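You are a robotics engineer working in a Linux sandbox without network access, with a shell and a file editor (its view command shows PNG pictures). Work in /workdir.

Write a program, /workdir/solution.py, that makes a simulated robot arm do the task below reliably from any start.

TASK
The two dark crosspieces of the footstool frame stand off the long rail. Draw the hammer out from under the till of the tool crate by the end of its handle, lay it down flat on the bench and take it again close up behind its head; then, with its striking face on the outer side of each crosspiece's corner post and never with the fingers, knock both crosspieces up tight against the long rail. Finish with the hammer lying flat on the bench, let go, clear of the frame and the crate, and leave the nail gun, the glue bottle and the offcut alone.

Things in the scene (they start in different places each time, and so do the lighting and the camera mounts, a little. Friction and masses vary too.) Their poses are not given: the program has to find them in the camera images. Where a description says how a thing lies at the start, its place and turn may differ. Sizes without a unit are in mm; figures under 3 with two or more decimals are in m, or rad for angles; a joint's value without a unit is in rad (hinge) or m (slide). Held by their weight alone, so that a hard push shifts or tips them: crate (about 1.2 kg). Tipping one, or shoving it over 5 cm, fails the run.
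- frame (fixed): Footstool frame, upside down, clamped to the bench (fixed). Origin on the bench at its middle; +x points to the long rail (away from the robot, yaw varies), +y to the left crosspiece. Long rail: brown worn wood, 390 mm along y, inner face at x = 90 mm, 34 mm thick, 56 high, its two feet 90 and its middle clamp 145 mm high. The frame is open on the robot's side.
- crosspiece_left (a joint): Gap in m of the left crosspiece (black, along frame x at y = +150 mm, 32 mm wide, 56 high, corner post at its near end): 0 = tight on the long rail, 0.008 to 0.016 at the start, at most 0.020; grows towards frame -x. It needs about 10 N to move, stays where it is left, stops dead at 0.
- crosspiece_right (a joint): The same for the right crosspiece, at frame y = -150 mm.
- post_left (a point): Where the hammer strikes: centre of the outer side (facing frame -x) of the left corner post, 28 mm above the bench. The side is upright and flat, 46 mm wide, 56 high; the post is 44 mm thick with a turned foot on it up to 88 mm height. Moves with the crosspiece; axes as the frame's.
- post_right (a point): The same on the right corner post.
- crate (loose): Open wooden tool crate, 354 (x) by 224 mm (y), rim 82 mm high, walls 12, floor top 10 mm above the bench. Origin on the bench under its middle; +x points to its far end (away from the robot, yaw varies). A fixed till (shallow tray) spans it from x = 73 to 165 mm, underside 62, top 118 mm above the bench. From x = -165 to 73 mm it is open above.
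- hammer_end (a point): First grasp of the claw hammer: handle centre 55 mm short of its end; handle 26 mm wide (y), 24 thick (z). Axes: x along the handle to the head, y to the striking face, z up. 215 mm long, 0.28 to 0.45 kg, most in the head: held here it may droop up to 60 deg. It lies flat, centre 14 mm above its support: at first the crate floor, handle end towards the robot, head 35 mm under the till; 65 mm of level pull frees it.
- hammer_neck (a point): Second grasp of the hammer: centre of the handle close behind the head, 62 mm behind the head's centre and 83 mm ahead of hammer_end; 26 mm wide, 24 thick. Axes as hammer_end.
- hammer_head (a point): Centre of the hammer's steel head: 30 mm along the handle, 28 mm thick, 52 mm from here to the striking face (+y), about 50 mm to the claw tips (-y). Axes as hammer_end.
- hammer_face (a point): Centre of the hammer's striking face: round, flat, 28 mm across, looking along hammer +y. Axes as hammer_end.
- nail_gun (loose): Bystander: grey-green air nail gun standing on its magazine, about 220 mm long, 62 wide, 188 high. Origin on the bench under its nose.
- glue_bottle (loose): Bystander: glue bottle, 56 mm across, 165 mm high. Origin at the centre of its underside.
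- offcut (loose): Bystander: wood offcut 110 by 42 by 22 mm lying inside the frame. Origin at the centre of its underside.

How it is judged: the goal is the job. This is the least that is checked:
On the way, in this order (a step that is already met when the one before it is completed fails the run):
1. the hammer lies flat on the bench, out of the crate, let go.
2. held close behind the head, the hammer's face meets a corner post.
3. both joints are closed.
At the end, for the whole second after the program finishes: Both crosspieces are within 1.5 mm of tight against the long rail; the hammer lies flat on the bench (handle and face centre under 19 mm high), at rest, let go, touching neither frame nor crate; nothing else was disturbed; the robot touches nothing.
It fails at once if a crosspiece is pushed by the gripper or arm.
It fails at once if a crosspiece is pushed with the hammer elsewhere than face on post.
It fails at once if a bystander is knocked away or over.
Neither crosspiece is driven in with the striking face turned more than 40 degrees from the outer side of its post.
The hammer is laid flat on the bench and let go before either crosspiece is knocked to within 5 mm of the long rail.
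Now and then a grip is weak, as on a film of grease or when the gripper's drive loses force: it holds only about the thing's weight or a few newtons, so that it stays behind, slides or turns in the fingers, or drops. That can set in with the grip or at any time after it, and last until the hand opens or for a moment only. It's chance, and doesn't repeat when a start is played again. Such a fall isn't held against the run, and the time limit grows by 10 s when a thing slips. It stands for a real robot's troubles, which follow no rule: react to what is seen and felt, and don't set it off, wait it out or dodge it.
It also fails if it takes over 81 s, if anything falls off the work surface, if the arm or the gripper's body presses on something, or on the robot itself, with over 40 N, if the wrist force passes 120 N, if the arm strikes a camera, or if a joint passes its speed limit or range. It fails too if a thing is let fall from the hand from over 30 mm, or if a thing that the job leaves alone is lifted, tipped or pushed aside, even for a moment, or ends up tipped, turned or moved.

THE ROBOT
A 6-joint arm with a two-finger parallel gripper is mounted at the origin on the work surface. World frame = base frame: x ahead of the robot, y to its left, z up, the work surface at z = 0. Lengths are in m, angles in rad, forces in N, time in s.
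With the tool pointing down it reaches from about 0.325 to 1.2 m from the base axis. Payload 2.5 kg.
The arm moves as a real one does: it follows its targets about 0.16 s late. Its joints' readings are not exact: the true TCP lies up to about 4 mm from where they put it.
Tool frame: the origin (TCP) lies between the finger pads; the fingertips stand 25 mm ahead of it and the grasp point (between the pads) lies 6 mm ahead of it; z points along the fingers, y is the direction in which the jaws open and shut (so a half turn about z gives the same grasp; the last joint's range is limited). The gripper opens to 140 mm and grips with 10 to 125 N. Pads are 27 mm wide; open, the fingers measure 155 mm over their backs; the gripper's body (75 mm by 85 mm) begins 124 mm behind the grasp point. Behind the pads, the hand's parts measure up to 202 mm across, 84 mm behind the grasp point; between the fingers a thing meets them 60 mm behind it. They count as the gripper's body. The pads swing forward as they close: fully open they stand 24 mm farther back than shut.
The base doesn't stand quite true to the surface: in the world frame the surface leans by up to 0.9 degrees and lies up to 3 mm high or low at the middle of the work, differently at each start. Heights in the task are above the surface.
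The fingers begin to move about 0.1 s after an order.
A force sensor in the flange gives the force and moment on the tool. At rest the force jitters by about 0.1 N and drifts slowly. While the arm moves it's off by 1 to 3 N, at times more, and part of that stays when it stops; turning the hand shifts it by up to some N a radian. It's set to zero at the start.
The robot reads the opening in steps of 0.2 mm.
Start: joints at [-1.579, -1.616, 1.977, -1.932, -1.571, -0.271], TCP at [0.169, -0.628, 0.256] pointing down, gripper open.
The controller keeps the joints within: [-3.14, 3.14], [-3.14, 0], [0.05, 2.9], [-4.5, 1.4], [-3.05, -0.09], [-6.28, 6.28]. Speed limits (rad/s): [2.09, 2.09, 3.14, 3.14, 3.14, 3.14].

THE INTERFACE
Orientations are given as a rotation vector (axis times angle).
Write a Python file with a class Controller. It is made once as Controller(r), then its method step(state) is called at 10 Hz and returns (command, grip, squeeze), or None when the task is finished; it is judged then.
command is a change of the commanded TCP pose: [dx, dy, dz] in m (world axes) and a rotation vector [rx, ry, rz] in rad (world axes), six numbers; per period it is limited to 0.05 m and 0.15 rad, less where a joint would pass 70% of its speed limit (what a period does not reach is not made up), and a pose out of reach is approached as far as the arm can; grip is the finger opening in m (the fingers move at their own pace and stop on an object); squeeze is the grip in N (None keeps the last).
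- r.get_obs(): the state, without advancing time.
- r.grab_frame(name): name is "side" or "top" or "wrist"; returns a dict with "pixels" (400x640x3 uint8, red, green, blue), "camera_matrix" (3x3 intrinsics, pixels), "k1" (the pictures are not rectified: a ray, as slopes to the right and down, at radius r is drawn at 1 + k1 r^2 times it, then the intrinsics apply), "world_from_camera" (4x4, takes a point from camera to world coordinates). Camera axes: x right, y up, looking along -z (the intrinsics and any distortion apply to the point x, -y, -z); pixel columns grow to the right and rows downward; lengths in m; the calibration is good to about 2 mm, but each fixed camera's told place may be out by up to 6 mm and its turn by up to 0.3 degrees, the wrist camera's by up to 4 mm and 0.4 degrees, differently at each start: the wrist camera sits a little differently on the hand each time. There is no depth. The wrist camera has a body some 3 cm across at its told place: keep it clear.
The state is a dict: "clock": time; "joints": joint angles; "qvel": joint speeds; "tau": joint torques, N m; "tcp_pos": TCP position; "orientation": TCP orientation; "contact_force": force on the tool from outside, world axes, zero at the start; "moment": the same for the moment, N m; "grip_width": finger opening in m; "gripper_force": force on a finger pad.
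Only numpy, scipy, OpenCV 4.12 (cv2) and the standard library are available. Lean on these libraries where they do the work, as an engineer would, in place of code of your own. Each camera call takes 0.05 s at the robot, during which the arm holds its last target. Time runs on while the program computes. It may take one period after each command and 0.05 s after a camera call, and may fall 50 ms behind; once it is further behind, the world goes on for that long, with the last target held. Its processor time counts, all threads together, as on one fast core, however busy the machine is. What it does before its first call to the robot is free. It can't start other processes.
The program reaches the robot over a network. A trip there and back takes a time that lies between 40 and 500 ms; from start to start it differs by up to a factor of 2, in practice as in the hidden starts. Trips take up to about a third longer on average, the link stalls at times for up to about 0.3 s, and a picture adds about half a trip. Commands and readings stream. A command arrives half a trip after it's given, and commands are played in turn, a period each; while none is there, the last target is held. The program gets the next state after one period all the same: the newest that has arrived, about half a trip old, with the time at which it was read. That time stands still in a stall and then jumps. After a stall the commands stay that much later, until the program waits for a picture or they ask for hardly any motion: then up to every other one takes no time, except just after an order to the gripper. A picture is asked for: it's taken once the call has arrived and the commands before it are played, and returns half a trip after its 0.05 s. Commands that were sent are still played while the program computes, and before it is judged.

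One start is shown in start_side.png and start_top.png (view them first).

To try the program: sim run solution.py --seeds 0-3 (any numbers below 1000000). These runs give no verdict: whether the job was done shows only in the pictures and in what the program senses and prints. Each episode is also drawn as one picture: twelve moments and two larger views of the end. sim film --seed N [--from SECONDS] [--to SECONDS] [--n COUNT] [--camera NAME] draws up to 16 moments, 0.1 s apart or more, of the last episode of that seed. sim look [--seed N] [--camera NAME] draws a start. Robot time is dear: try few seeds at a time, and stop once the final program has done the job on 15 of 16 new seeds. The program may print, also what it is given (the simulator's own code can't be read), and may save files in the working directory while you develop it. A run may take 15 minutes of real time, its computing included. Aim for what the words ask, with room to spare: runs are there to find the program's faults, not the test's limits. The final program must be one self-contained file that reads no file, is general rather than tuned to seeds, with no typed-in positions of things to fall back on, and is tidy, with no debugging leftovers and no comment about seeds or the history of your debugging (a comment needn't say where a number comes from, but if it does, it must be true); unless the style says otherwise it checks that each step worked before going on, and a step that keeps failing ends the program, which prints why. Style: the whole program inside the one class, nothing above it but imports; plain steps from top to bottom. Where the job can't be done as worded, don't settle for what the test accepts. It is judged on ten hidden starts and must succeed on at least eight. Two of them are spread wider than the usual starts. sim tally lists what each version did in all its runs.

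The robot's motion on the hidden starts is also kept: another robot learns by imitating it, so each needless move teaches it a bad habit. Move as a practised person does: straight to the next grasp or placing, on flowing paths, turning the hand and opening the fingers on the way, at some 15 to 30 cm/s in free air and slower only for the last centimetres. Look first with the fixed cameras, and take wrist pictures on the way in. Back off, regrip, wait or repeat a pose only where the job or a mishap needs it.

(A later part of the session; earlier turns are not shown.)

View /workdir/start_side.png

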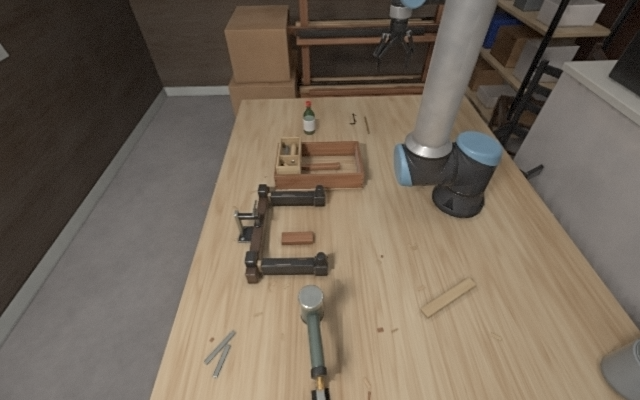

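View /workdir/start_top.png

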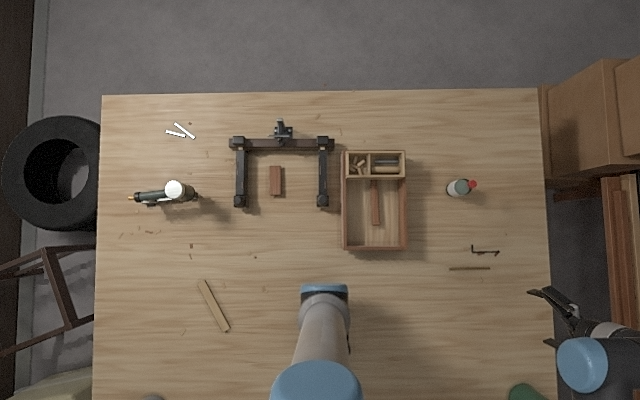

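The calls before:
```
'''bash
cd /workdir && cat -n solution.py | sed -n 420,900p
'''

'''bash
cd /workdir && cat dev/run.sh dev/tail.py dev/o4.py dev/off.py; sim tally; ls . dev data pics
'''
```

```text
   420	        offset = Rotation.from_euler("z", -base[3]).apply(pose[:3] - base[:3])
   421	        return np.array([*offset, (pose[3] - base[3] + np.pi) % (2 * np.pi) - np.pi, *pose[4:6]])
   422	
   423	    @staticmethod
   424	    def tool_pose(axes, position):
   425	        return np.array([*position, np.arctan2(axes[1, 0], axes[0, 0])])
   426	
   427	    def near_yaw(self, yaw):
   428	        """The same direction as `yaw`, the short way round from the hand's."""
   429	        return self.hand[3] + (yaw - self.hand[3] + np.pi) % (2 * np.pi) - np.pi
   430	
   431	    def measured_hand(self):
   432	        pose = self.tool_pose(Rotation.from_rotvec(self.state["orientation"]).as_matrix(), self.state["tcp_pos"])
   433	        return np.array([*pose[:3], self.near_yaw(pose[3])])
   434	
   435	    def grasp_pose(self, grasp):
   436	        point = self.place(self.hammer, [grasp, 0, 0])
   437	        return np.array([*point, self.near_yaw(self.hammer[3])]) + self.OVER_HANDLE * self.UP
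   438	
   439	    def hammer_in_world(self, hand=None):
   440	        hand = self.hand if hand is None else hand
   441	        position = hand[:3] + Rotation.from_euler("z", hand[3]).apply(self.held[:3])
   442	        return np.array([*position, hand[3] + self.held[3], *self.held[4:]])
   443	
   444	    def hand_for(self, hammer):
   445	        """The hand pose that gives the held hammer a position and yaw."""
   446	        yaw = self.near_yaw(hammer[3] - self.held[3])
   447	        return np.array([*(hammer[:3] - Rotation.from_euler("z", yaw).apply(self.held[:3])), yaw])
   448	
   449	    def hang(self):
   450	        """How far the held hammer, or else the fingertips, reach below the TCP."""
   451	        return max(self.LYING - self.place(self.held, [[0, 0, 0], [-0.2, 0, 0]])[:, 2].min(), self.FINGERTIPS)
   452	
   453	    def bench(self, place):
   454	        """Height of the bench at a place: a plane through the measured points, leaning no more than need be."""
   455	        points = np.reshape(self.bench_points, (-1, 3))
   456	        rows = np.column_stack([np.ones(len(points)), points[:, :2] - (0.55, 0)]) / 0.0015
   457	        prior = np.diag([1 / 0.004, 1 / 0.008, 1 / 0.008])
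   458	        plane = np.linalg.lstsq(np.vstack([rows, prior]), np.r_[points[:, 2] / 0.0015, 0, 0, 0], rcond=None)[0]
   459	        return plane @ (1, place[0] - 0.55, place[1])
   460	
   461	    def in_crate(self, pose):
   462	        x, y = self.relative(np.array([*pose[:2], 0, 0, 0, 0]), self.crate)[:2]
   463	        return abs(x) < 0.177 and abs(y) < 0.112
   464	
   465	    def support(self, pose):
   466	        """Height of what lies under a place."""
   467	        return self.bench(pose) + 0.01 * self.in_crate(pose)
   468	
   469	    def lies_on_bench(self):
   470	        ends = self.place(self.hammer, [[0, 0, 0], [-0.2, 0, 0]])
   471	        return all(not self.in_crate(end) and end[2] < self.bench(end) + self.LYING + 0.015 for end in ends)
   472	
   473	    def map_bystanders(self, top):
   474	        """Mark the cells of the bench that something other than wood, the frame or the crate covers."""
   475	        warp = top["projection"] @ [[self.MAP_CELL, 0, self.MAP_CORNER[0]], [0, self.MAP_CELL, self.MAP_CORNER[1]],
   476	                                    [0, 0, 0], [0, 0, 1]]
   477	        grey, known = (cv2.warpPerspective(image, warp, self.MAP_SIZE, flags=cv2.INTER_LINEAR | cv2.WARP_INVERSE_MAP)
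   478	                       for image in (top["cues"]["grey"], self.cover(top, self.frame_shapes() + self.crate_shapes(), 4)))
   479	        taken = ((grey > np.median(grey) + 0.5) & (known == 0)).astype(np.uint8)
   480	        self.bystanders = cv2.morphologyEx(taken, cv2.MORPH_OPEN, np.ones((3, 3), np.uint8))
   481	        self.update_map()
   482	
   483	    def update_map(self):
   484	        """Distance from each cell of the bench to the frame, the crate's walls and till, or a bystander."""
   485	        taken = self.bystanders.copy()
   486	        for corners in self.frame_shapes() + self.crate_shapes():
   487	            cells = np.round((corners[:, :2] - self.MAP_CORNER) / self.MAP_CELL).astype(np.int32)
   488	            cv2.fillConvexPoly(taken, cv2.convexHull(cells), 1)
   489	        self.distances = self.MAP_CELL * cv2.distanceTransform(1 - taken, cv2.DIST_L2, 5)
   490	
   491	    def room_around(self, points):
   492	        cells = (points[:, :2] - self.MAP_CORNER) / self.MAP_CELL
   493	        return map_coordinates(self.distances, cells.T[::-1], order=1).min()
   494	
   495	    def clearance(self, pose):
   496	        """Distance on the bench from the hammer at `pose` to the nearest other thing."""
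   497	        return self.room_around(self.place(pose, self.hammer_rim))
   498	
   499	    def finger_room(self, grasp):
   500	        """Room around the narrowly opened fingers at a grasp of the lying hammer; none if it is out of reach."""
   501	        hand = self.grasp_pose(grasp)
   502	        if np.linalg.norm(hand[:2]) < self.NEAREST_REACH:
   503	            return -1
   504	        if hand[2] - self.FINGERTIPS > self.bench(hand) + 0.1:
   505	            return 1
   506	        return self.room_around(self.place(np.r_[hand, 0, 0], self.finger_rim))
   507	
   508	    def free_spot(self, near):
   509	        """A lying pose for the hammer in front of the posts, turned to strike, as close to `near` as is clear."""
   510	        x, y = self.relative(np.r_[near[:3], 0, 0, 0], self.frame)[:2]
   511	        x = min(x, self.POST_X - max(self.frame[6:]) - self.STANDOFF - 0.005 - self.FACE)
   512	        best, least = None, np.inf
   513	        for back, aside in itertools.product((0, 0.025), 0.03 * np.arange(-7, 8)):
   514	            spot = np.r_[self.place(self.frame, [x - back, y + aside, 0]), self.striking_yaw(), 0, self.held[5]]
   515	            reach = np.linalg.norm(self.place(spot, [[self.END, 0, 0], [self.NECK, 0, 0]])[:, :2], axis=1).min()
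   516	            cost = (np.linalg.norm(spot[:2] - near[:2]) + 20 * max(0.024 - self.clearance(spot), 0)
   517	                    + 20 * max(self.NEAREST_REACH + 0.01 - reach, 0))
   518	            if cost < least:
   519	                best, least = spot, cost
   520	        best[2] = self.bench(best) + self.LYING
   521	        return best
   522	
   523	    # ------------------------------------------------------------------ moving and feeling
   524	
   525	    def send(self, hand):
   526	        """One period's command."""
   527	        self.velocity, self.hand = hand - self.hand, np.array(hand)
   528	        yield [*self.velocity[:3], 0, 0, self.velocity[3]], self.opening, self.squeeze
   529	
   530	    def hold(self):
   531	        yield from self.send(self.hand)
   532	
   533	    def coast(self):
   534	        """Keep moving for a period, which leaves time to compute."""
   535	        yield from self.send(self.hand + 0.7 * self.velocity)
   536	
   537	    def glide(self, waypoints, speed=0.28, end_speed=0.0, blend=0.04, guarded=True, until_force=np.inf):
   538	        """Move through waypoints with rounded corners, speeding up and slowing down evenly."""
   539	        metric, acceleration = np.array([1, 1, 1, 0.2]), 0.6
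   540	
   541	        def lengths(points):
   542	            return np.r_[0, np.cumsum(np.linalg.norm(np.diff(points, axis=0) * metric, axis=1) + 1e-9)]
   543	
   544	        def resample(points, marks, at):
   545	            return np.column_stack([np.interp(at, marks, column) for column in points.T])
   546	
   547	        corners = np.vstack([self.hand, *waypoints])
   548	        marks = lengths(corners)
   549	        path = resample(corners, marks, np.linspace(0, marks[-1], int(marks[-1] / 0.001) + 3))
   550	        half = min(int(blend / 0.002), len(path) - 1)
   551	        padded = np.pad(path, ((half, half), (0, 0)), "reflect", reflect_type="odd")
   552	        path = uniform_filter1d(padded, 2 * half + 1, axis=0)[half:-half]
   553	        path[:, :2] *= np.maximum(1, self.NEAREST_REACH / np.linalg.norm(path[:, :2], axis=1, keepdims=True))
   554	        marks = lengths(path)
   555	        middles = (marks[1:] + marks[:-1]) / 2
   556	        start_speed = 10 * np.linalg.norm(self.velocity * metric)
   557	        squared = np.minimum(start_speed ** 2 + 2 * acceleration * middles,
   558	                             end_speed ** 2 + 2 * acceleration * (marks[-1] - middles))
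   559	        times = np.r_[0, np.cumsum(np.diff(marks) / np.minimum(np.sqrt(squared), speed))]
   560	        for pose in resample(path, times, np.linspace(0, times[-1], int(np.ceil(10 * times[-1])) + 1)[1:]):
   561	            yield from self.send(pose)
   562	            force = self.load()[0]
   563	            if force[2] > until_force:
   564	                return
   565	            if guarded and self.sensor_bias is not None and np.linalg.norm(force) > 45:
   566	                raise self.Mishap("the hand ran into something")
   567	            if guarded and self.held is not None:
   568	                self.feel_grip()
   569	
   570	    def settle(self, within=0.0015):
   571	        """Hold the target until the arm has come to it, or to rest against something."""
   572	        resting = 0
   573	        for count in range(15):
   574	            before = self.state["tcp_pos"]
   575	            yield from self.hold()
   576	            if np.linalg.norm(self.state["tcp_pos"] - self.hand[:3]) < within:
   577	                return
   578	            if self.fresh:
   579	                resting = resting + 1 if np.linalg.norm(self.state["tcp_pos"] - before) < 0.001 else 0
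   580	            if resting >= 1 and count >= 3:
   581	                return
   582	
   583	    def turn_since_start(self):
   584	        """The sensor's bias turns with the hand; this complex factor gives its change since the zeroing."""
   585	        return np.exp(1j * (self.measured_hand()[3] - self.start_yaw)) - 1
   586	
   587	    def learn_sensor_bias(self):
   588	        """Note the level parts of the force and moment bias, with the hand empty, turned and at rest."""
   589	        if self.sensor_bias is None:
   590	            turn = self.turn_since_start()
   591	            readings = np.array([complex(*self.state[name][:2]) for name in ("contact_force", "moment")])
   592	            self.sensor_bias = readings * turn.conjugate() / max(abs(turn) ** 2, 0.1)
   593	
   594	    def load(self):
   595	        """Force and moment on the tool, without the sensor's bias."""
   596	        bias = np.zeros(2) if self.sensor_bias is None else self.sensor_bias * self.turn_since_start()
   597	        return [self.state[name] - (b.real, b.imag, 0) for name, b in zip(("contact_force", "moment"), bias)]
   598	
   599	    def feel_grip(self):
   600	        """Raise a mishap if the fingers have lost the handle or their force, or the head has sunk."""
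   601	        if not 0.012 < self.state["grip_width"] < 0.034:
   602	            raise self.Mishap("the handle is not between the fingers")
   603	        if self.state["gripper_force"] < 0.4 * self.squeeze:
   604	            raise self.Mishap("the grip is weak")
   605	        if abs(self.state["grip_width"] - self.grip_width) > 0.0014:
   606	            raise self.Mishap("the handle has slid in the fingers")
   607	        aloft = self.state["tcp_pos"][2] > self.hammer[2] + 0.04
   608	        if aloft and self.fresh and self.grasp < -0.11 and abs(self.held[4]) < 0.2:
   609	            yaw = self.measured_hand()[3]
   610	            self.lever_moments.append(self.load()[1] @ [-np.sin(yaw), np.cos(yaw), 0])
   611	            if len(self.lever_moments) >= 3 and max(self.lever_moments[-3:]) < 0.13:
   612	                raise self.Mishap("the weight of the hammer's head is gone")
   613	
   614	    # ------------------------------------------------------------------ seeing things
   615	
   616	    def look(self):
   617	        """Take a wrist picture on the move."""
   618	        view = self.picture("wrist")
   619	        yield from self.coast()
   620	        return view
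   621	
   622	    def see_crate(self, view):
   623	        fits = []
   624	        for aside in (0, 0.007, -0.007):
   625	            guess = np.r_[self.place(self.crate, [0, aside, 0]), self.crate[3:]]
   626	            fits.append(self.fit([view], self.crate_parts, guess, [0.008, 0.008, 0.005, 0.02, 0.004, 0.004],
   627	                                 (15, 5, 2), self.frame_shapes()))
   628	            if fits[-1][1] > 0.85:
   629	                break
   630	        pose, quality = max(fits, key=lambda fit: fit[1])
   631	        if quality > 0.4:
   632	            if self.in_crate(self.hammer):
   633	                self.hammer[:3] += pose[:3] - self.crate[:3]
   634	            self.crate = pose
   635	            self.bench_points.append(pose[:3])
   636	            self.update_map()
   637	
   638	    def see_frame(self, view):
   639	        """Correct the frame's place by the part of it that is in the picture."""
   640	        pose = self.hammer_in_world(view["hand_pose"])
   641	        hammer = [self.place(pose, self.box(*spans, (-14, 14))) for spans in (((-200, 0), (-15, 15)), ((-18, 18), (-55, 55)))]
   642	        self.frame[2] = self.bench(view["eye"])
   643	        pose, quality = self.fit([view], self.frame_tops, self.frame, [0.008, 0.008, 0.001, 0.004, *[0.0005] * 4],
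   644	                                 (22, 8, 3), hammer + self.crate_shapes())
   645	        if quality > 0.4:
   646	            self.frame = pose
   647	            self.update_map()
   648	        return quality
   649	
   650	    def see_lying_hammer(self, view):
   651	        hidden = self.crate_shapes() + self.frame_shapes()
   652	        guess = self.hammer.copy()
   653	        flat = abs(guess[4]) < 0.1
   654	        if flat:
   655	            guess[0], guess[1], guess[3], _ = self.search(view, self.hammer_pattern, guess[2], guess, 0.04,
   656	                                                          guess[3] + np.radians(np.arange(-9, 10, 3)), hidden)
   657	        height_doubt, pitch_doubt = (0.001 if self.in_crate(guess) else 0.006, 0.003) if flat else (0.008, 0.05)
   658	        pose, quality = self.fit([view], self.hammer_parts(guess[5]), guess,
   659	                                 [0.01, 0.01, height_doubt, 0.05, pitch_doubt, 0.003], (12, 4, 2), hidden)
   660	        if quality < 0.4:
   661	            raise self.Mishap("the hammer is not where it should be")
   662	        self.hammer = pose
   663	        if self.lies_on_bench():
   664	            self.bench_points.append(self.place(pose, [-0.05, 0, 0]) - (0, 0, self.LYING))
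   665	
   666	    def see_hammer_in_hand(self, view):
   667	        """Measure how the hammer sits in the fingers; it may have slid or turned between the pads."""
   668	        hand, hidden = view["hand_pose"], self.crate_shapes()
< truncated lines 250-257 >
...urn quality, np.array([*self.place(pose, [-grasp, 0, 0]), *pose[3:]])
   677	
   678	        quality, pose = attempt(self.grasp, expected[4], (10, 3))
   679	        if quality < 0.55 * np.cos(pose[4]):
   680	            others = itertools.product(self.grasp + np.array([0, -0.02, 0.02, -0.04]), np.radians([0, 15, 30, 45, 60]))
   681	            grasp, pitch = max(others, key=lambda other: attempt(*other, (8,))[0])
   682	            quality, pose = attempt(grasp, pitch, (10, 5, 3))
   683	            if quality < 0.45 * np.cos(pose[4]):
   684	                raise self.Mishap("the hammer is not seen in the hand")
   685	        held = self.relative(pose, hand)
   686	        if abs(held[2] - self.held[2]) < 0.007:  # one picture tells so small a drop less well than the grasp did
   687	            held[[2, 4]] = self.held[[2, 4]]
   688	        self.held = held
   689	        self.grasp = -(self.held[0] * np.cos(self.held[4]) - (self.held[2] + self.OVER_HANDLE) * np.sin(self.held[4]))
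   690	
   691	    # ------------------------------------------------------------------ shapes
   692	
   693	    @staticmethod
   694	    def box(xs, ys, zs):
   695	        """Corners, in m, of a box whose spans are given in mm."""
   696	        return np.array(list(itertools.product(xs, ys, zs))) / 1000
   697	
   698	    def build_models(self):
   699	        """Parts are convex: (corners, colour cue of their outline, index of the gap they move with).
   700	
   701	        Patterns are flat patches seen from above: (colour cue, x span, y span, weight), in mm.
   702	        """
   703	        box = self.box
   704	        ring = [(np.cos(a), np.sin(a)) for a in np.arange(12) * np.pi / 6]
   705	
   706	        def claw(outline):
   707	            return np.array([(x, y, 10) for x, y in outline]) / 1000
   708	
   709	        # The sides of the steel head mirror the wood around it, so only its upper faces are modelled.
   710	        self.hammer_model = [
   711	            (box((-192, -52), (-12, 12), (-10, 10)), "red", None),
   712	            (box((-200, -192), (-13.5, 13.5), (-11, 11)), "red", None),
   713	            (box((-52, -16), (-10, 10), (-9, 9)), "red", None),
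   714	            (box((-14.5, 14.5), (-14.5, 14.5), (13,)), "grey", None),
   715	            (box((-7.5, 7.5), (14, 29), (9,)), "grey", None),
   716	            (box((-9.5, 9.5), (29, 52), (12,)), "grey", None),
   717	            (claw([(9, -14), (-3, -14), (-6, -32), (5, -35)]), "grey", None),
   718	            (claw([(1, -35), (-6, -32), (-17, -48), (-11, -53)]), "grey", None)]
   719	        self.hammer_rim = np.vstack([box(range(-200, 0, 20), (-14, 14), (0,)), box((-15, 15), range(-52, 53, 26), (0,))])
   720	        self.finger_rim = box((-14, 0, 14), (-36, -21, 21, 36), (0,))
   721	        self.hammer_pattern = [("red", (-225, -25), (-32, 32), -0.5), ("red", (-200, -15), (-12, 12), 1),
   722	                               ("grey", (-14, 14), (-48, 48), 1)]
   723	
   724	        self.crate_parts = [
   725	            (box((-177, 177), (100, 112), (10, 82)), "wall", None),
   726	            (box((-177, 177), (-112, -100), (10, 82)), "wall", None),
   727	            (box((-177, -165), (-112, 112), (10, 82)), "wall", None),
   728	            (box((165, 177), (-112, 112), (10, 82)), None, None),
   729	            (box((73, 165), (-100, 100), (62, 118)), None, None)]
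   730	        self.crate_pattern = [("red", (-200, 200), (-135, 135), -0.6), ("red", (-177, 177), (-112, 112), 1),
   731	                              ("red", (-160, 165), (-95, 95), -0.2), ("red", (73, 165), (-100, 100), 0.2),
   732	                              ("red", (-100, 73), (-35, 35), 0)]
   733	
   734	        self.frame_parts = [(box((90, 124), (-195, 195), (0, 56)), "dark", None),
   735	                            (box((85, 185), (-45, 45), (0, 145)), None, None)]
   736	        # Seen steeply from the wrist, the frame's glossy sides mirror the bench too; its top faces stay grey.
   737	        self.frame_tops = [(box((76, 128), (-195, 195), (0, 90)), None, None)]
   738	        outer = 1000 * self.POST_X
   739	        for gap, y in enumerate(1000 * np.array(self.POST_YS)):
   740	            foot = np.array([(outer + 22 + r * c, y + r * s, z) for r, z in ((14, 88), (19, 57)) for c, s in ring]) / 1000
   741	            self.frame_parts += [
   742	                (box((86, 128), (y - 22, y + 22), (56, 90)), "dark", None),
   743	                (box((outer + 44, 76), (y - 16, y + 16), (0, 56)), "dark", gap),
   744	                (box((76, 110), (y - 16, y + 16), (0, 56)), None, gap),
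   745	                (box((outer, outer + 44), (y - 23, y + 23), (0, 56)), "dark", gap),
   746	                (foot, "dark", gap)]
   747	            self.frame_tops += [
   748	                (box((outer + 43, 90), (y - 15, y + 15), (55,)), "top", gap),
   749	                (box((outer + 1, outer + 43), (y - 22, y + 22), (55,)), "top", gap),
   750	                (foot[:len(ring)], "foot", gap)]
   751	        self.frame_pattern = [("dark", (-165, 150), (-215, 215), -0.25), ("dark", (90, 124), (-195, 195), 1),
   752	                              ("dark", (-126, 90), (132, 168), 1), ("dark", (-126, 90), (-168, -132), 1)]
   753	
   754	    def shapes(self, parts, pose):
   755	        """World corners of each part of a thing."""
   756	        turn = Rotation.from_euler("ZYX", pose[3:6]).as_matrix()
   757	        return [(corners - (0 if gap is None else pose[6 + gap], 0, 0)) @ turn.T + pose[:3]
   758	                for corners, _, gap in parts]
   759	
   760	    def hammer_parts(self, roll, origin=0.0):
   761	        """The hammer's parts for the side that is up, measured from a point along its handle."""
   762	        return [((corners - (origin, 0, 0)) * (1, 1, np.sign(np.cos(roll))), cue, gap)
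   763	                for corners, cue, gap in self.hammer_model]
   764	
   765	    def frame_shapes(self):
   766	        return self.shapes(self.frame_parts, self.frame)
   767	
   768	    def crate_shapes(self):
   769	        return self.shapes(self.crate_parts, self.crate)
   770	
   771	    def gripper_shapes(self, tool):
   772	        """World corners of the gripper's body, pads and links."""
   773	        box, half = self.box, 500 * self.state["grip_width"]
   774	        pieces = [box((-38, 38), (-45, 45), (-160, -150))]
   775	        for side in (1, -1):
   776	            pad = box((-14, 14), (half, half + 8), (-55, 25))
   777	            inner = [box((-19, 19), (half, half + 12), (-52,)), box((-20, 20), (5, 18), (-145,))]
   778	            outer = [box((-14, 14), (half + 8, half + 29), (-60,)), box((-14, 14), (45, 63), (-145,))]
   779	            pieces += [piece * (1, side, 1) for piece in (pad, np.vstack(inner), np.vstack(outer))]
   780	        return [piece @ tool[:3, :3].T + tool[:3, 3] for piece in pieces]
   781	
   782	    # ------------------------------------------------------------------ pictures
   783	
   784	    def picture(self, name):
   785	        """A rectified picture as colour cues, with its projection matrix."""
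   786	        shot = self.robot.grab_frame(name)
   787	        matrix = shot["camera_matrix"]
   788	        pixels = cv2.undistort(shot["pixels"], matrix, np.array([shot["k1"], 0, 0, 0]))
   789	        red, green, blue = cv2.split(cv2.log(cv2.GaussianBlur(pixels.astype(np.float32), (0, 0), 0.7) + 10))
   790	        cues = {"red": 6 * red - 5.5 * green, "grey": 3 * (blue - red), "dark": 2 * blue - 2 * red - green}
   791	        view = {"cues": cues, "eye": shot["world_from_camera"][:3, 3],
   792	                "projection": matrix @ np.diag([1, -1, -1]) @ np.linalg.inv(shot["world_from_camera"])[:3],
   793	                "blind": cv2.inRange(pixels, (0, 0, 0), (0, 0, 0)) // 255}
   794	        cues["wall"] = cues["red"]
   795	        if name == "wrist":
   796	            tool = shot["world_from_camera"] @ self.camera_from_tool
   797	            view["hand_pose"] = self.tool_pose(tool, tool[:3, 3])
   798	            view["blind"] |= self.cover(view, self.gripper_shapes(tool), 6)
   799	            cues["top"] = cues["foot"] = cv2.GaussianBlur(3 * cues["grey"] - 0.4 * green, (0, 0), 1.5)
   800	            # Capped, so that the step from a lit rim to a shaded wall does not pass for the crate's outline.
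   801	            cues["wall"] = np.minimum(cues["red"], np.median(cues["red"][::8, ::8][view["blind"][::8, ::8] == 0]) + 0.5)
   802	        return view
   803	
   804	    @staticmethod
   805	    def project(view, points):
   806	        seen = points @ view["projection"][:, :3].T + view["projection"][:, 3]
   807	        return seen[:, :2] / np.maximum(seen[:, 2:], 0.01)
   808	
   809	    def cover(self, view, shapes, margin=0):
   810	        """Mask of the pixels that convex shapes cover."""
   811	        mask = np.zeros(view["cues"]["red"].shape, np.uint8)
   812	        for corners in shapes:
   813	            outline = cv2.convexHull(np.round(8 * self.project(view, corners)).astype(np.int32))
   814	            cv2.fillConvexPoly(mask, outline, 1, shift=3)
   815	        return cv2.dilate(mask, np.ones((2 * margin + 1,) * 2, np.uint8))
   816	
   817	    def search(self, view, pattern, height, centre, radius, yaws, hidden=(), cell=0.004):
   818	        """Best match of a pattern in the view as seen from straight above. Returns x, y, yaw and a score."""
   819	        outlines = [self.box(xs, ys, (0,))[[0, 1, 3, 2]] for _, xs, ys, _ in pattern]
   820	        half = int(max(np.linalg.norm(outline, axis=1).max() for outline in outlines) / cell) + 1
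   821	        size = 2 * (half + int(radius / cell)) + 1
   822	        corner = np.asarray(centre[:2]) - cell * (size // 2)
   823	        warp = view["projection"] @ [[cell, 0, corner[0]], [0, cell, corner[1]], [0, 0, height], [0, 0, 1]]
   824	
   825	        def from_above(image):
   826	            return cv2.warpPerspective(image, warp, (size, size), flags=cv2.INTER_LINEAR | cv2.WARP_INVERSE_MAP)
   827	
   828	        shown = from_above(1 - (self.cover(view, hidden, 2) | view["blind"])) > 0
   829	        best = (*centre[:2], yaws[0], -np.inf)
   830	        if not shown.any():
   831	            return best
   832	        wood = shown & (from_above(view["cues"]["grey"]) < -0.45)
   833	        maps = {}
   834	        for cue in {patch[0] for patch in pattern}:
   835	            flat = from_above(view["cues"][cue])
   836	            maps[cue] = (np.clip(flat - np.median(flat[wood if wood.any() else shown]), 0, 1) - 0.25) * shown
   837	        for yaw in yaws:
   838	            turn = Rotation.from_euler("z", yaw).as_matrix()[:2]
   839	            templates = {cue: np.zeros((2 * half + 1,) * 2, np.float32) for cue in maps}
   840	            for (cue, _, _, weight), outline in zip(pattern, outlines):
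   841	                cells = np.round(8 * (outline @ turn.T / cell + half)).astype(np.int32)
   842	                cv2.fillConvexPoly(templates[cue], cells, weight, shift=3)
   843	            match = sum(cv2.matchTemplate(maps[cue], templates[cue], cv2.TM_CCORR) for cue in maps)
   844	            _, score, _, at = cv2.minMaxLoc(match / sum(t[t > 0].sum() for t in templates.values()))
   845	            if score > best[3]:
   846	                best = (*(corner + cell * (np.array(at) + half)), yaw, score)
   847	        return best
   848	
   849	    def find_outline(self, view, parts, pose, reach, hidden):
   850	        """Sample a thing's visible outline and look up to `reach` pixels across it for the true edge.
   851	
   852	        Returns a row per sample: point (3), gap index, cue index, normal (2), edge pixel (2), edge strength.
   853	        """
   854	        shapes, rows = self.shapes(parts, pose), [np.empty((0, 7))]
   855	        for (corners, cue, gap), shape in zip(parts, shapes):
   856	            if cue is None:
   857	                continue
   858	            pixels = self.project(view, shape)
   859	            ends = cv2.convexHull(pixels.astype(np.float32), returnPoints=False)[:, 0]
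   860	            for a, b in zip(ends, np.roll(ends, -1)):
   861	                along = pixels[b] - pixels[a]
   862	                length = np.hypot(*along)
   863	                if length > 2.5:
   864	                    count = int(min(max(length / 4, 1), 40))
   865	                    row = np.empty((count, 7))
   866	                    row[:, :3] = corners[a] + np.outer((np.arange(count) + 0.5) / count, corners[b] - corners[a])
   867	                    row[:, 3:5] = -1 if gap is None else gap, list(view["cues"]).index(cue)
   868	                    row[:, 5:] = along[1] / length, -along[0] / length
   869	                    rows.append(row)
   870	        rows = np.vstack(rows)
   871	        if not len(rows):
   872	            return np.empty((0, 10))
   873	        pixels, normals = self.project(view, self.place_samples(pose, rows)), rows[:, 5:]
   874	        offsets = np.arange(-reach - 2, reach + 2.1, 0.5)
   875	        across = (pixels[:, None] + offsets[:, None] * normals[:, None]).astype(np.float32)
   876	        blocked = cv2.remap(hidden, across, None, cv2.INTER_NEAREST, borderValue=1)
   877	        inner = np.zeros(len(rows), bool)
   878	        for index, cue in enumerate(view["cues"]):
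   879	            if index in rows[:, 4]:
   880	                alike = self.cover(view, [shape for shape, part in zip(shapes, parts) if part[1] in (cue, None)])
   881	                beyond = cv2.remap(alike, across, None, cv2.INTER_NEAREST)[:, np.searchsorted(offsets, 2)]
   882	                inner |= (rows[:, 4] == index) & (beyond > 0)
   883	        profiles = np.choose(rows[:, 4:5].astype(int),
   884	                             [cv2.remap(cue, across, None, cv2.INTER_LINEAR) for cue in view["cues"].values()])
   885	        step = cv2.filter2D(profiles, -1, np.array([[1, 2, 3, 2, 0, -2, -3, -2, -1]]) / 8)
   886	        step[cv2.dilate(blocked, np.ones((1, 7), np.uint8)) > 0] = 0
   887	        peak = 4 + (step * np.exp(-0.5 * (offsets / (1.2 * reach)) ** 2))[:, 4:-4].argmax(axis=1)
   888	        before, top, after = (step[np.arange(len(rows)), peak + k] for k in (-1, 0, 1))
   889	        fraction = np.clip(0.25 * (after - before) / np.maximum(2 * top - before - after, 1e-6), -0.25, 0.25)
   890	        found = np.column_stack([rows, pixels + (offsets[peak] + fraction)[:, None] * normals, top])
   891	        return found[~inner & (blocked[:, len(offsets) // 2] == 0)]
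   892	
   893	    def place_samples(self, pose, rows):
   894	        points = rows[:, :3].copy()
   895	        points[:, 0] -= np.append(pose[6:], 0)[rows[:, 3].astype(int)]
   896	        return self.place(pose, points)
   897	
   898	    def fit(self, views, parts, guess, doubt, reaches, hidden=(), head_points=None):
   899	        """Fit a thing's outline to the pictures, given a guess of its pose and the doubt in each figure.
   900
```

```text
#!/bin/bash
# usage: run.sh seeds [extra python file]
cd /workdir; cat solution.py dev/tail.py $2 > dev/dbg.py; sim run dev/dbg.py --seeds $1 | tee /tmp/out.txt
python3 - <<'P'
import re,os
for s,h in re.findall(r'seed (\d+):(?:(?!\nseed ).)*?saved (\w+)',open('/tmp/out.txt').read(),re.S): 
    import pickle
    o=[[],[],[]];f=open(f'/workdir/data/r_{h}.pkl','rb')
    try:
        while 1:
            for a,b in zip(o,pickle.load(f)): a+=b
    except Exception: pass
    pickle.dump(o,open(f'/workdir/data/run{s}.pkl','wb'));os.remove(f.name)
P

import pickle, time, hashlib, os
_Base = Controller
class _Robot:
    def __init__(s, r, c): s.r, s.c = r, c
    def grab_frame(s, n):
        f = s.r.grab_frame(n); s.c.shots.append((n, s.c.state['clock'], f, dict(s.c.state))); return f
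class Controller(_Base):
    def __init__(s, r):
        s.shots, s.log, s.fits, s.raw = [], [], [], r
        super().__init__(_Robot(r, s))
    def picture(s, n):
        v = super().picture(n); v['id'] = len(s.shots) - 1; return v
    def find_outline(s, view, *a):
        r = super().find_outline(view, *a); s.last[view['id']] = r; return r
    def fit(s, views, parts, guess, doubt, reaches, *a, **k):
        s.last = {}; t = time.process_time()
        q, g = super().fit(views, parts, guess, doubt, reaches, *a, **k)
        name = {8: 'hammer', 5: 'crate', 12: 'frame', 7: 'tops'}[len(parts)] + ('*' if k.get('head_points') else '')
        f = lambda q: np.array2string(np.r_[q[:3] * 1e3, np.degrees(q[3:6]), q[6:] * 1e3], precision=1, suppress_small=True, max_line_width=200)
        if len(reaches) > 1:
            s.fits.append((name, [(v['id'], s.last[v['id']], s.project(v, s.place_samples(q, s.last[v['id']])) if len(s.last[v['id']]) else None) for v in views], q, g))
            if VERBOSE: print('%.1f %s q=%.2f n=%d' % (s.state['clock'], name, g, sum(map(len, s.last.values()))), f(q), 'd', f(q - np.array(guess)), '%.0fms' % (1e3 * (time.process_time() - t)))
        return q, g
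    def step(s, st):
        try:
            c = super().step(st)
        except Exception:
            import traceback; print(traceback.format_exc()); c = None
        if c is not None: c = fault(s, c)
        s.log.append(dict(st, cmd=None if s.hand is None else s.hand.copy(), load=s.load() if s.hand is not None else None, held=None if s.held is None else s.held.copy(), tight=list(s.tight), lm=s.lever_moments[-1:], opening=s.opening))
        if c is None:
            for n in ('side', 'top', 'wrist'): s.robot.grab_frame(n)
        if not hasattr(s, 'out'):
            h = hashlib.md5(s.shots[1][2]['world_from_camera'].tobytes()).hexdigest()[:6]
            s.out = open('/workdir/data/r_%s.pkl' % h, 'wb'); print('saved', h); s.n = (0, 0, 0)
        pickle.dump([x[n:] for x, n in zip((s.log, s.shots, s.fits), s.n)], s.out); s.out.flush(); s.n = len(s.log), len(s.shots), len(s.fits)
        return c
    def touch_down(s, a):
        z = s.hand[2]; yield from super().touch_down(a)
        print('touch after %.1f mm creep, actual %.1f; held' % (1e3 * (z - s.hand[2]), 1e3 * (z - s.state['tcp_pos'][2])), np.round(s.held[:3] * 1e3, 1), np.round(np.degrees(s.held[3:]), 1), 'bench felt %.1f model %.1f' % (1e3 * (s.state['tcp_pos'][2] - s.hang()), 1e3 * s.support(s.hammer_in_world())))
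    def settle(s, *a):
        yield from super().settle(*a)
        if s.held is not None: print('%.1f settled load' % s.state['clock'], np.round(s.load()[0], 1), 'gaps', np.round(s.frame[6:] * 1e3, 1))
VERBOSE = True
def fault(s, c): return c
import sys;sys.path.insert(0,'/workdir/dev')
import off,numpy as np,cv2
from off import fmt
np.set_printoptions(precision=0,suppress=True,linewidth=200)
ims=[]
for s in range(20):
    C=off.boot(s);C.held=np.array([.062,0,-.0175,0,0,0])
    full=C.distances
    im=cv2.cvtColor(np.clip(full*3000,0,255).astype(np.uint8),cv2.COLOR_GRAY2BGR)
    C.distances=C.MAP_CELL*cv2.distanceTransform(1-C.bystanders,cv2.DIST_L2,5)
    gun=min(C.clearance(C.hammer_in_world(C.blow_pose(0,d))) for d in (-.025,.02))
    t=np.zeros_like(C.bystanders)
    for c in C.crate_shapes(): cv2.fillConvexPoly(t,cv2.convexHull(np.round((c[:,:2]-C.MAP_CORNER)/C.MAP_CELL).astype(np.int32)),1)
    C.distances=C.MAP_CELL*cv2.distanceTransform(1-t,cv2.DIST_L2,5)
    cr=min(C.clearance(C.hammer_in_world(C.blow_pose(1,d))) for d in (-.025,.02))
    C.distances=full
    for side in (0,1):
        for p in (C.place(C.hammer_in_world(C.blow_pose(side,0)),C.hammer_rim)[:,:2]-C.MAP_CORNER)/C.MAP_CELL: cv2.circle(im,tuple(p.round().astype(int)),1,(0,0,255),-1)
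    ims.append(im.transpose(1,0,2)[::-1,::-1])
    g=C.grasp_pose(C.END)
    print(s,'gun %.0f crate %.0f reach %.0f pullreach %.0f finger %.0f'%(gun*1e3,cr*1e3,1e3*np.linalg.norm(C.blow_pose(1,-.03)[:2]),1e3*np.hypot(g[0]-.065,g[1]),1e3*C.finger_room(C.END)),fmt(C.relative(C.free_spot(C.post(1)),C.frame))[:2])
cv2.imwrite('pics/m.png',np.vstack([np.hstack(ims[i:i+4]) for i in range(0,20,4)]))
import sys,time,pickle;sys.path.insert(0,'/workdir')
import numpy as np,cv2
from solution import Controller
np.set_printoptions(precision=1,suppress=True,linewidth=200)
def fmt(q): return np.r_[q[:3]*1e3,np.degrees(q[3:6]),q[6:]*1e3]
class Rb:
    def __init__(s,d): s.d=d
    def grab_frame(s,n): return s.d[n]
def boot(k):
    d=pickle.load(open(f'/workdir/data/s{k}.pkl','rb'));C=Controller(Rb(d));C.state=d['st'];C.survey();return C
if __name__=='__main__':
  G=[]
  for k in range(20):
    t=time.process_time();C=boot(k);t=time.process_time()-t
    C.held=np.array([.062,0,-.0175,0,0,0]);G.append(C.frame[6:])
    cl=[C.clearance(C.hammer_in_world(C.blow_pose(s,-.025))) for s in (0,1)]
    print(k,fmt(C.frame),fmt(C.crate),fmt(C.relative(C.hammer,C.crate))[[0,1,3]],np.array(cl)*1e3,fmt(C.relative(C.free_spot(C.post(1)),C.frame))[:2],'%.2f'%t)
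  print(np.mean(G)*1e3,np.std(G)*1e3)
version 1, dev/grab.py: 20 runs, on seeds 0-19; peak wrist force 0 N, highest fall 0 mm, largest shift of a thing to be left alone 0 mm
version 2, dev/ex.py: 1 runs, on seeds 0; peak wrist force 86 N, highest fall 0 mm, largest shift of a thing to be left alone 0 mm
version 3, dev/dbg.py: 1 runs, on seeds 1; peak wrist force 41 N, highest fall 0 mm, largest shift of a thing to be left alone 0 mm
version 4, dev/dbg.py: 1 runs, on seeds 2; peak wrist force 124 N, highest fall 0 mm, largest shift of a thing to be left alone 0 mm
version 5, dev/dbg.py: 1 runs, on seeds 2; peak wrist force 67 N, highest fall 0 mm, largest shift of a thing to be left alone 0 mm
version 6, dev/dbg.py: 4 runs, on seeds 3-6; peak wrist force 120 N, highest fall 0 mm, largest shift of a thing to be left alone 0 mm
version 7, dev/dbg.py: 4 runs, on seeds 6-9; peak wrist force 60 N, highest fall 0 mm, largest shift of a thing to be left alone 0 mm
version 8, dev/dbg.py: 4 runs, on seeds 0-3; peak wrist force 123 N, highest fall 86 mm, largest shift of a thing to be left alone 0 mm
version 9, dev/dbg.py: 4 runs, on seeds 1-4; peak wrist force 58 N, highest fall 53 mm, largest shift of a thing to be left alone 0 mm
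The program as it stands hasn't run.
.:
data
dev
pics
solution.py
start_side.png
start_top.png

data:
ex.pkl
run0.pkl
run1.pkl
run2.pkl
run3.pkl
run4.pkl
run5.pkl
run6.pkl
run7.pkl
run8.pkl
run9.pkl
runx.pkl
s0.pkl
s1.pkl
s10.pkl
s11.pkl
s12.pkl
s13.pkl
s14.pkl
s15.pkl
s16.pkl
s17.pkl
s18.pkl
s19.pkl
s2.pkl
s3.pkl
s4.pkl
s5.pkl
s6.pkl
s7.pkl
s8.pkl
s9.pkl

dev:
dbg.py
ex.py
f1.py
grab.py
o2.py
o3.py
o4.py
off.py
plan.py
plog.py
r1.py
r2.py
r3.py
r4.py
rp.py
run.sh
show.py
t1.py
t2.py
t3.py
tail.py
u.py
vis.py
z.py

pics:
film_21_0.png
film_22_1.png
film_23_2.png
film_24_2.png
film_28_3.png
film_28_4.png
film_28_5.png
film_28_6.png
film_32_6.png
film_32_7.png
film_32_8.png
film_32_9.png
film_36_0.png
film_36_1.png
film_36_2.png
film_36_3.png
film_40_1.png
film_40_2.png
film_40_3.png
film_40_4.png
look_1.png
look_2.png
m.png
m2.png
part_0_2.png
```

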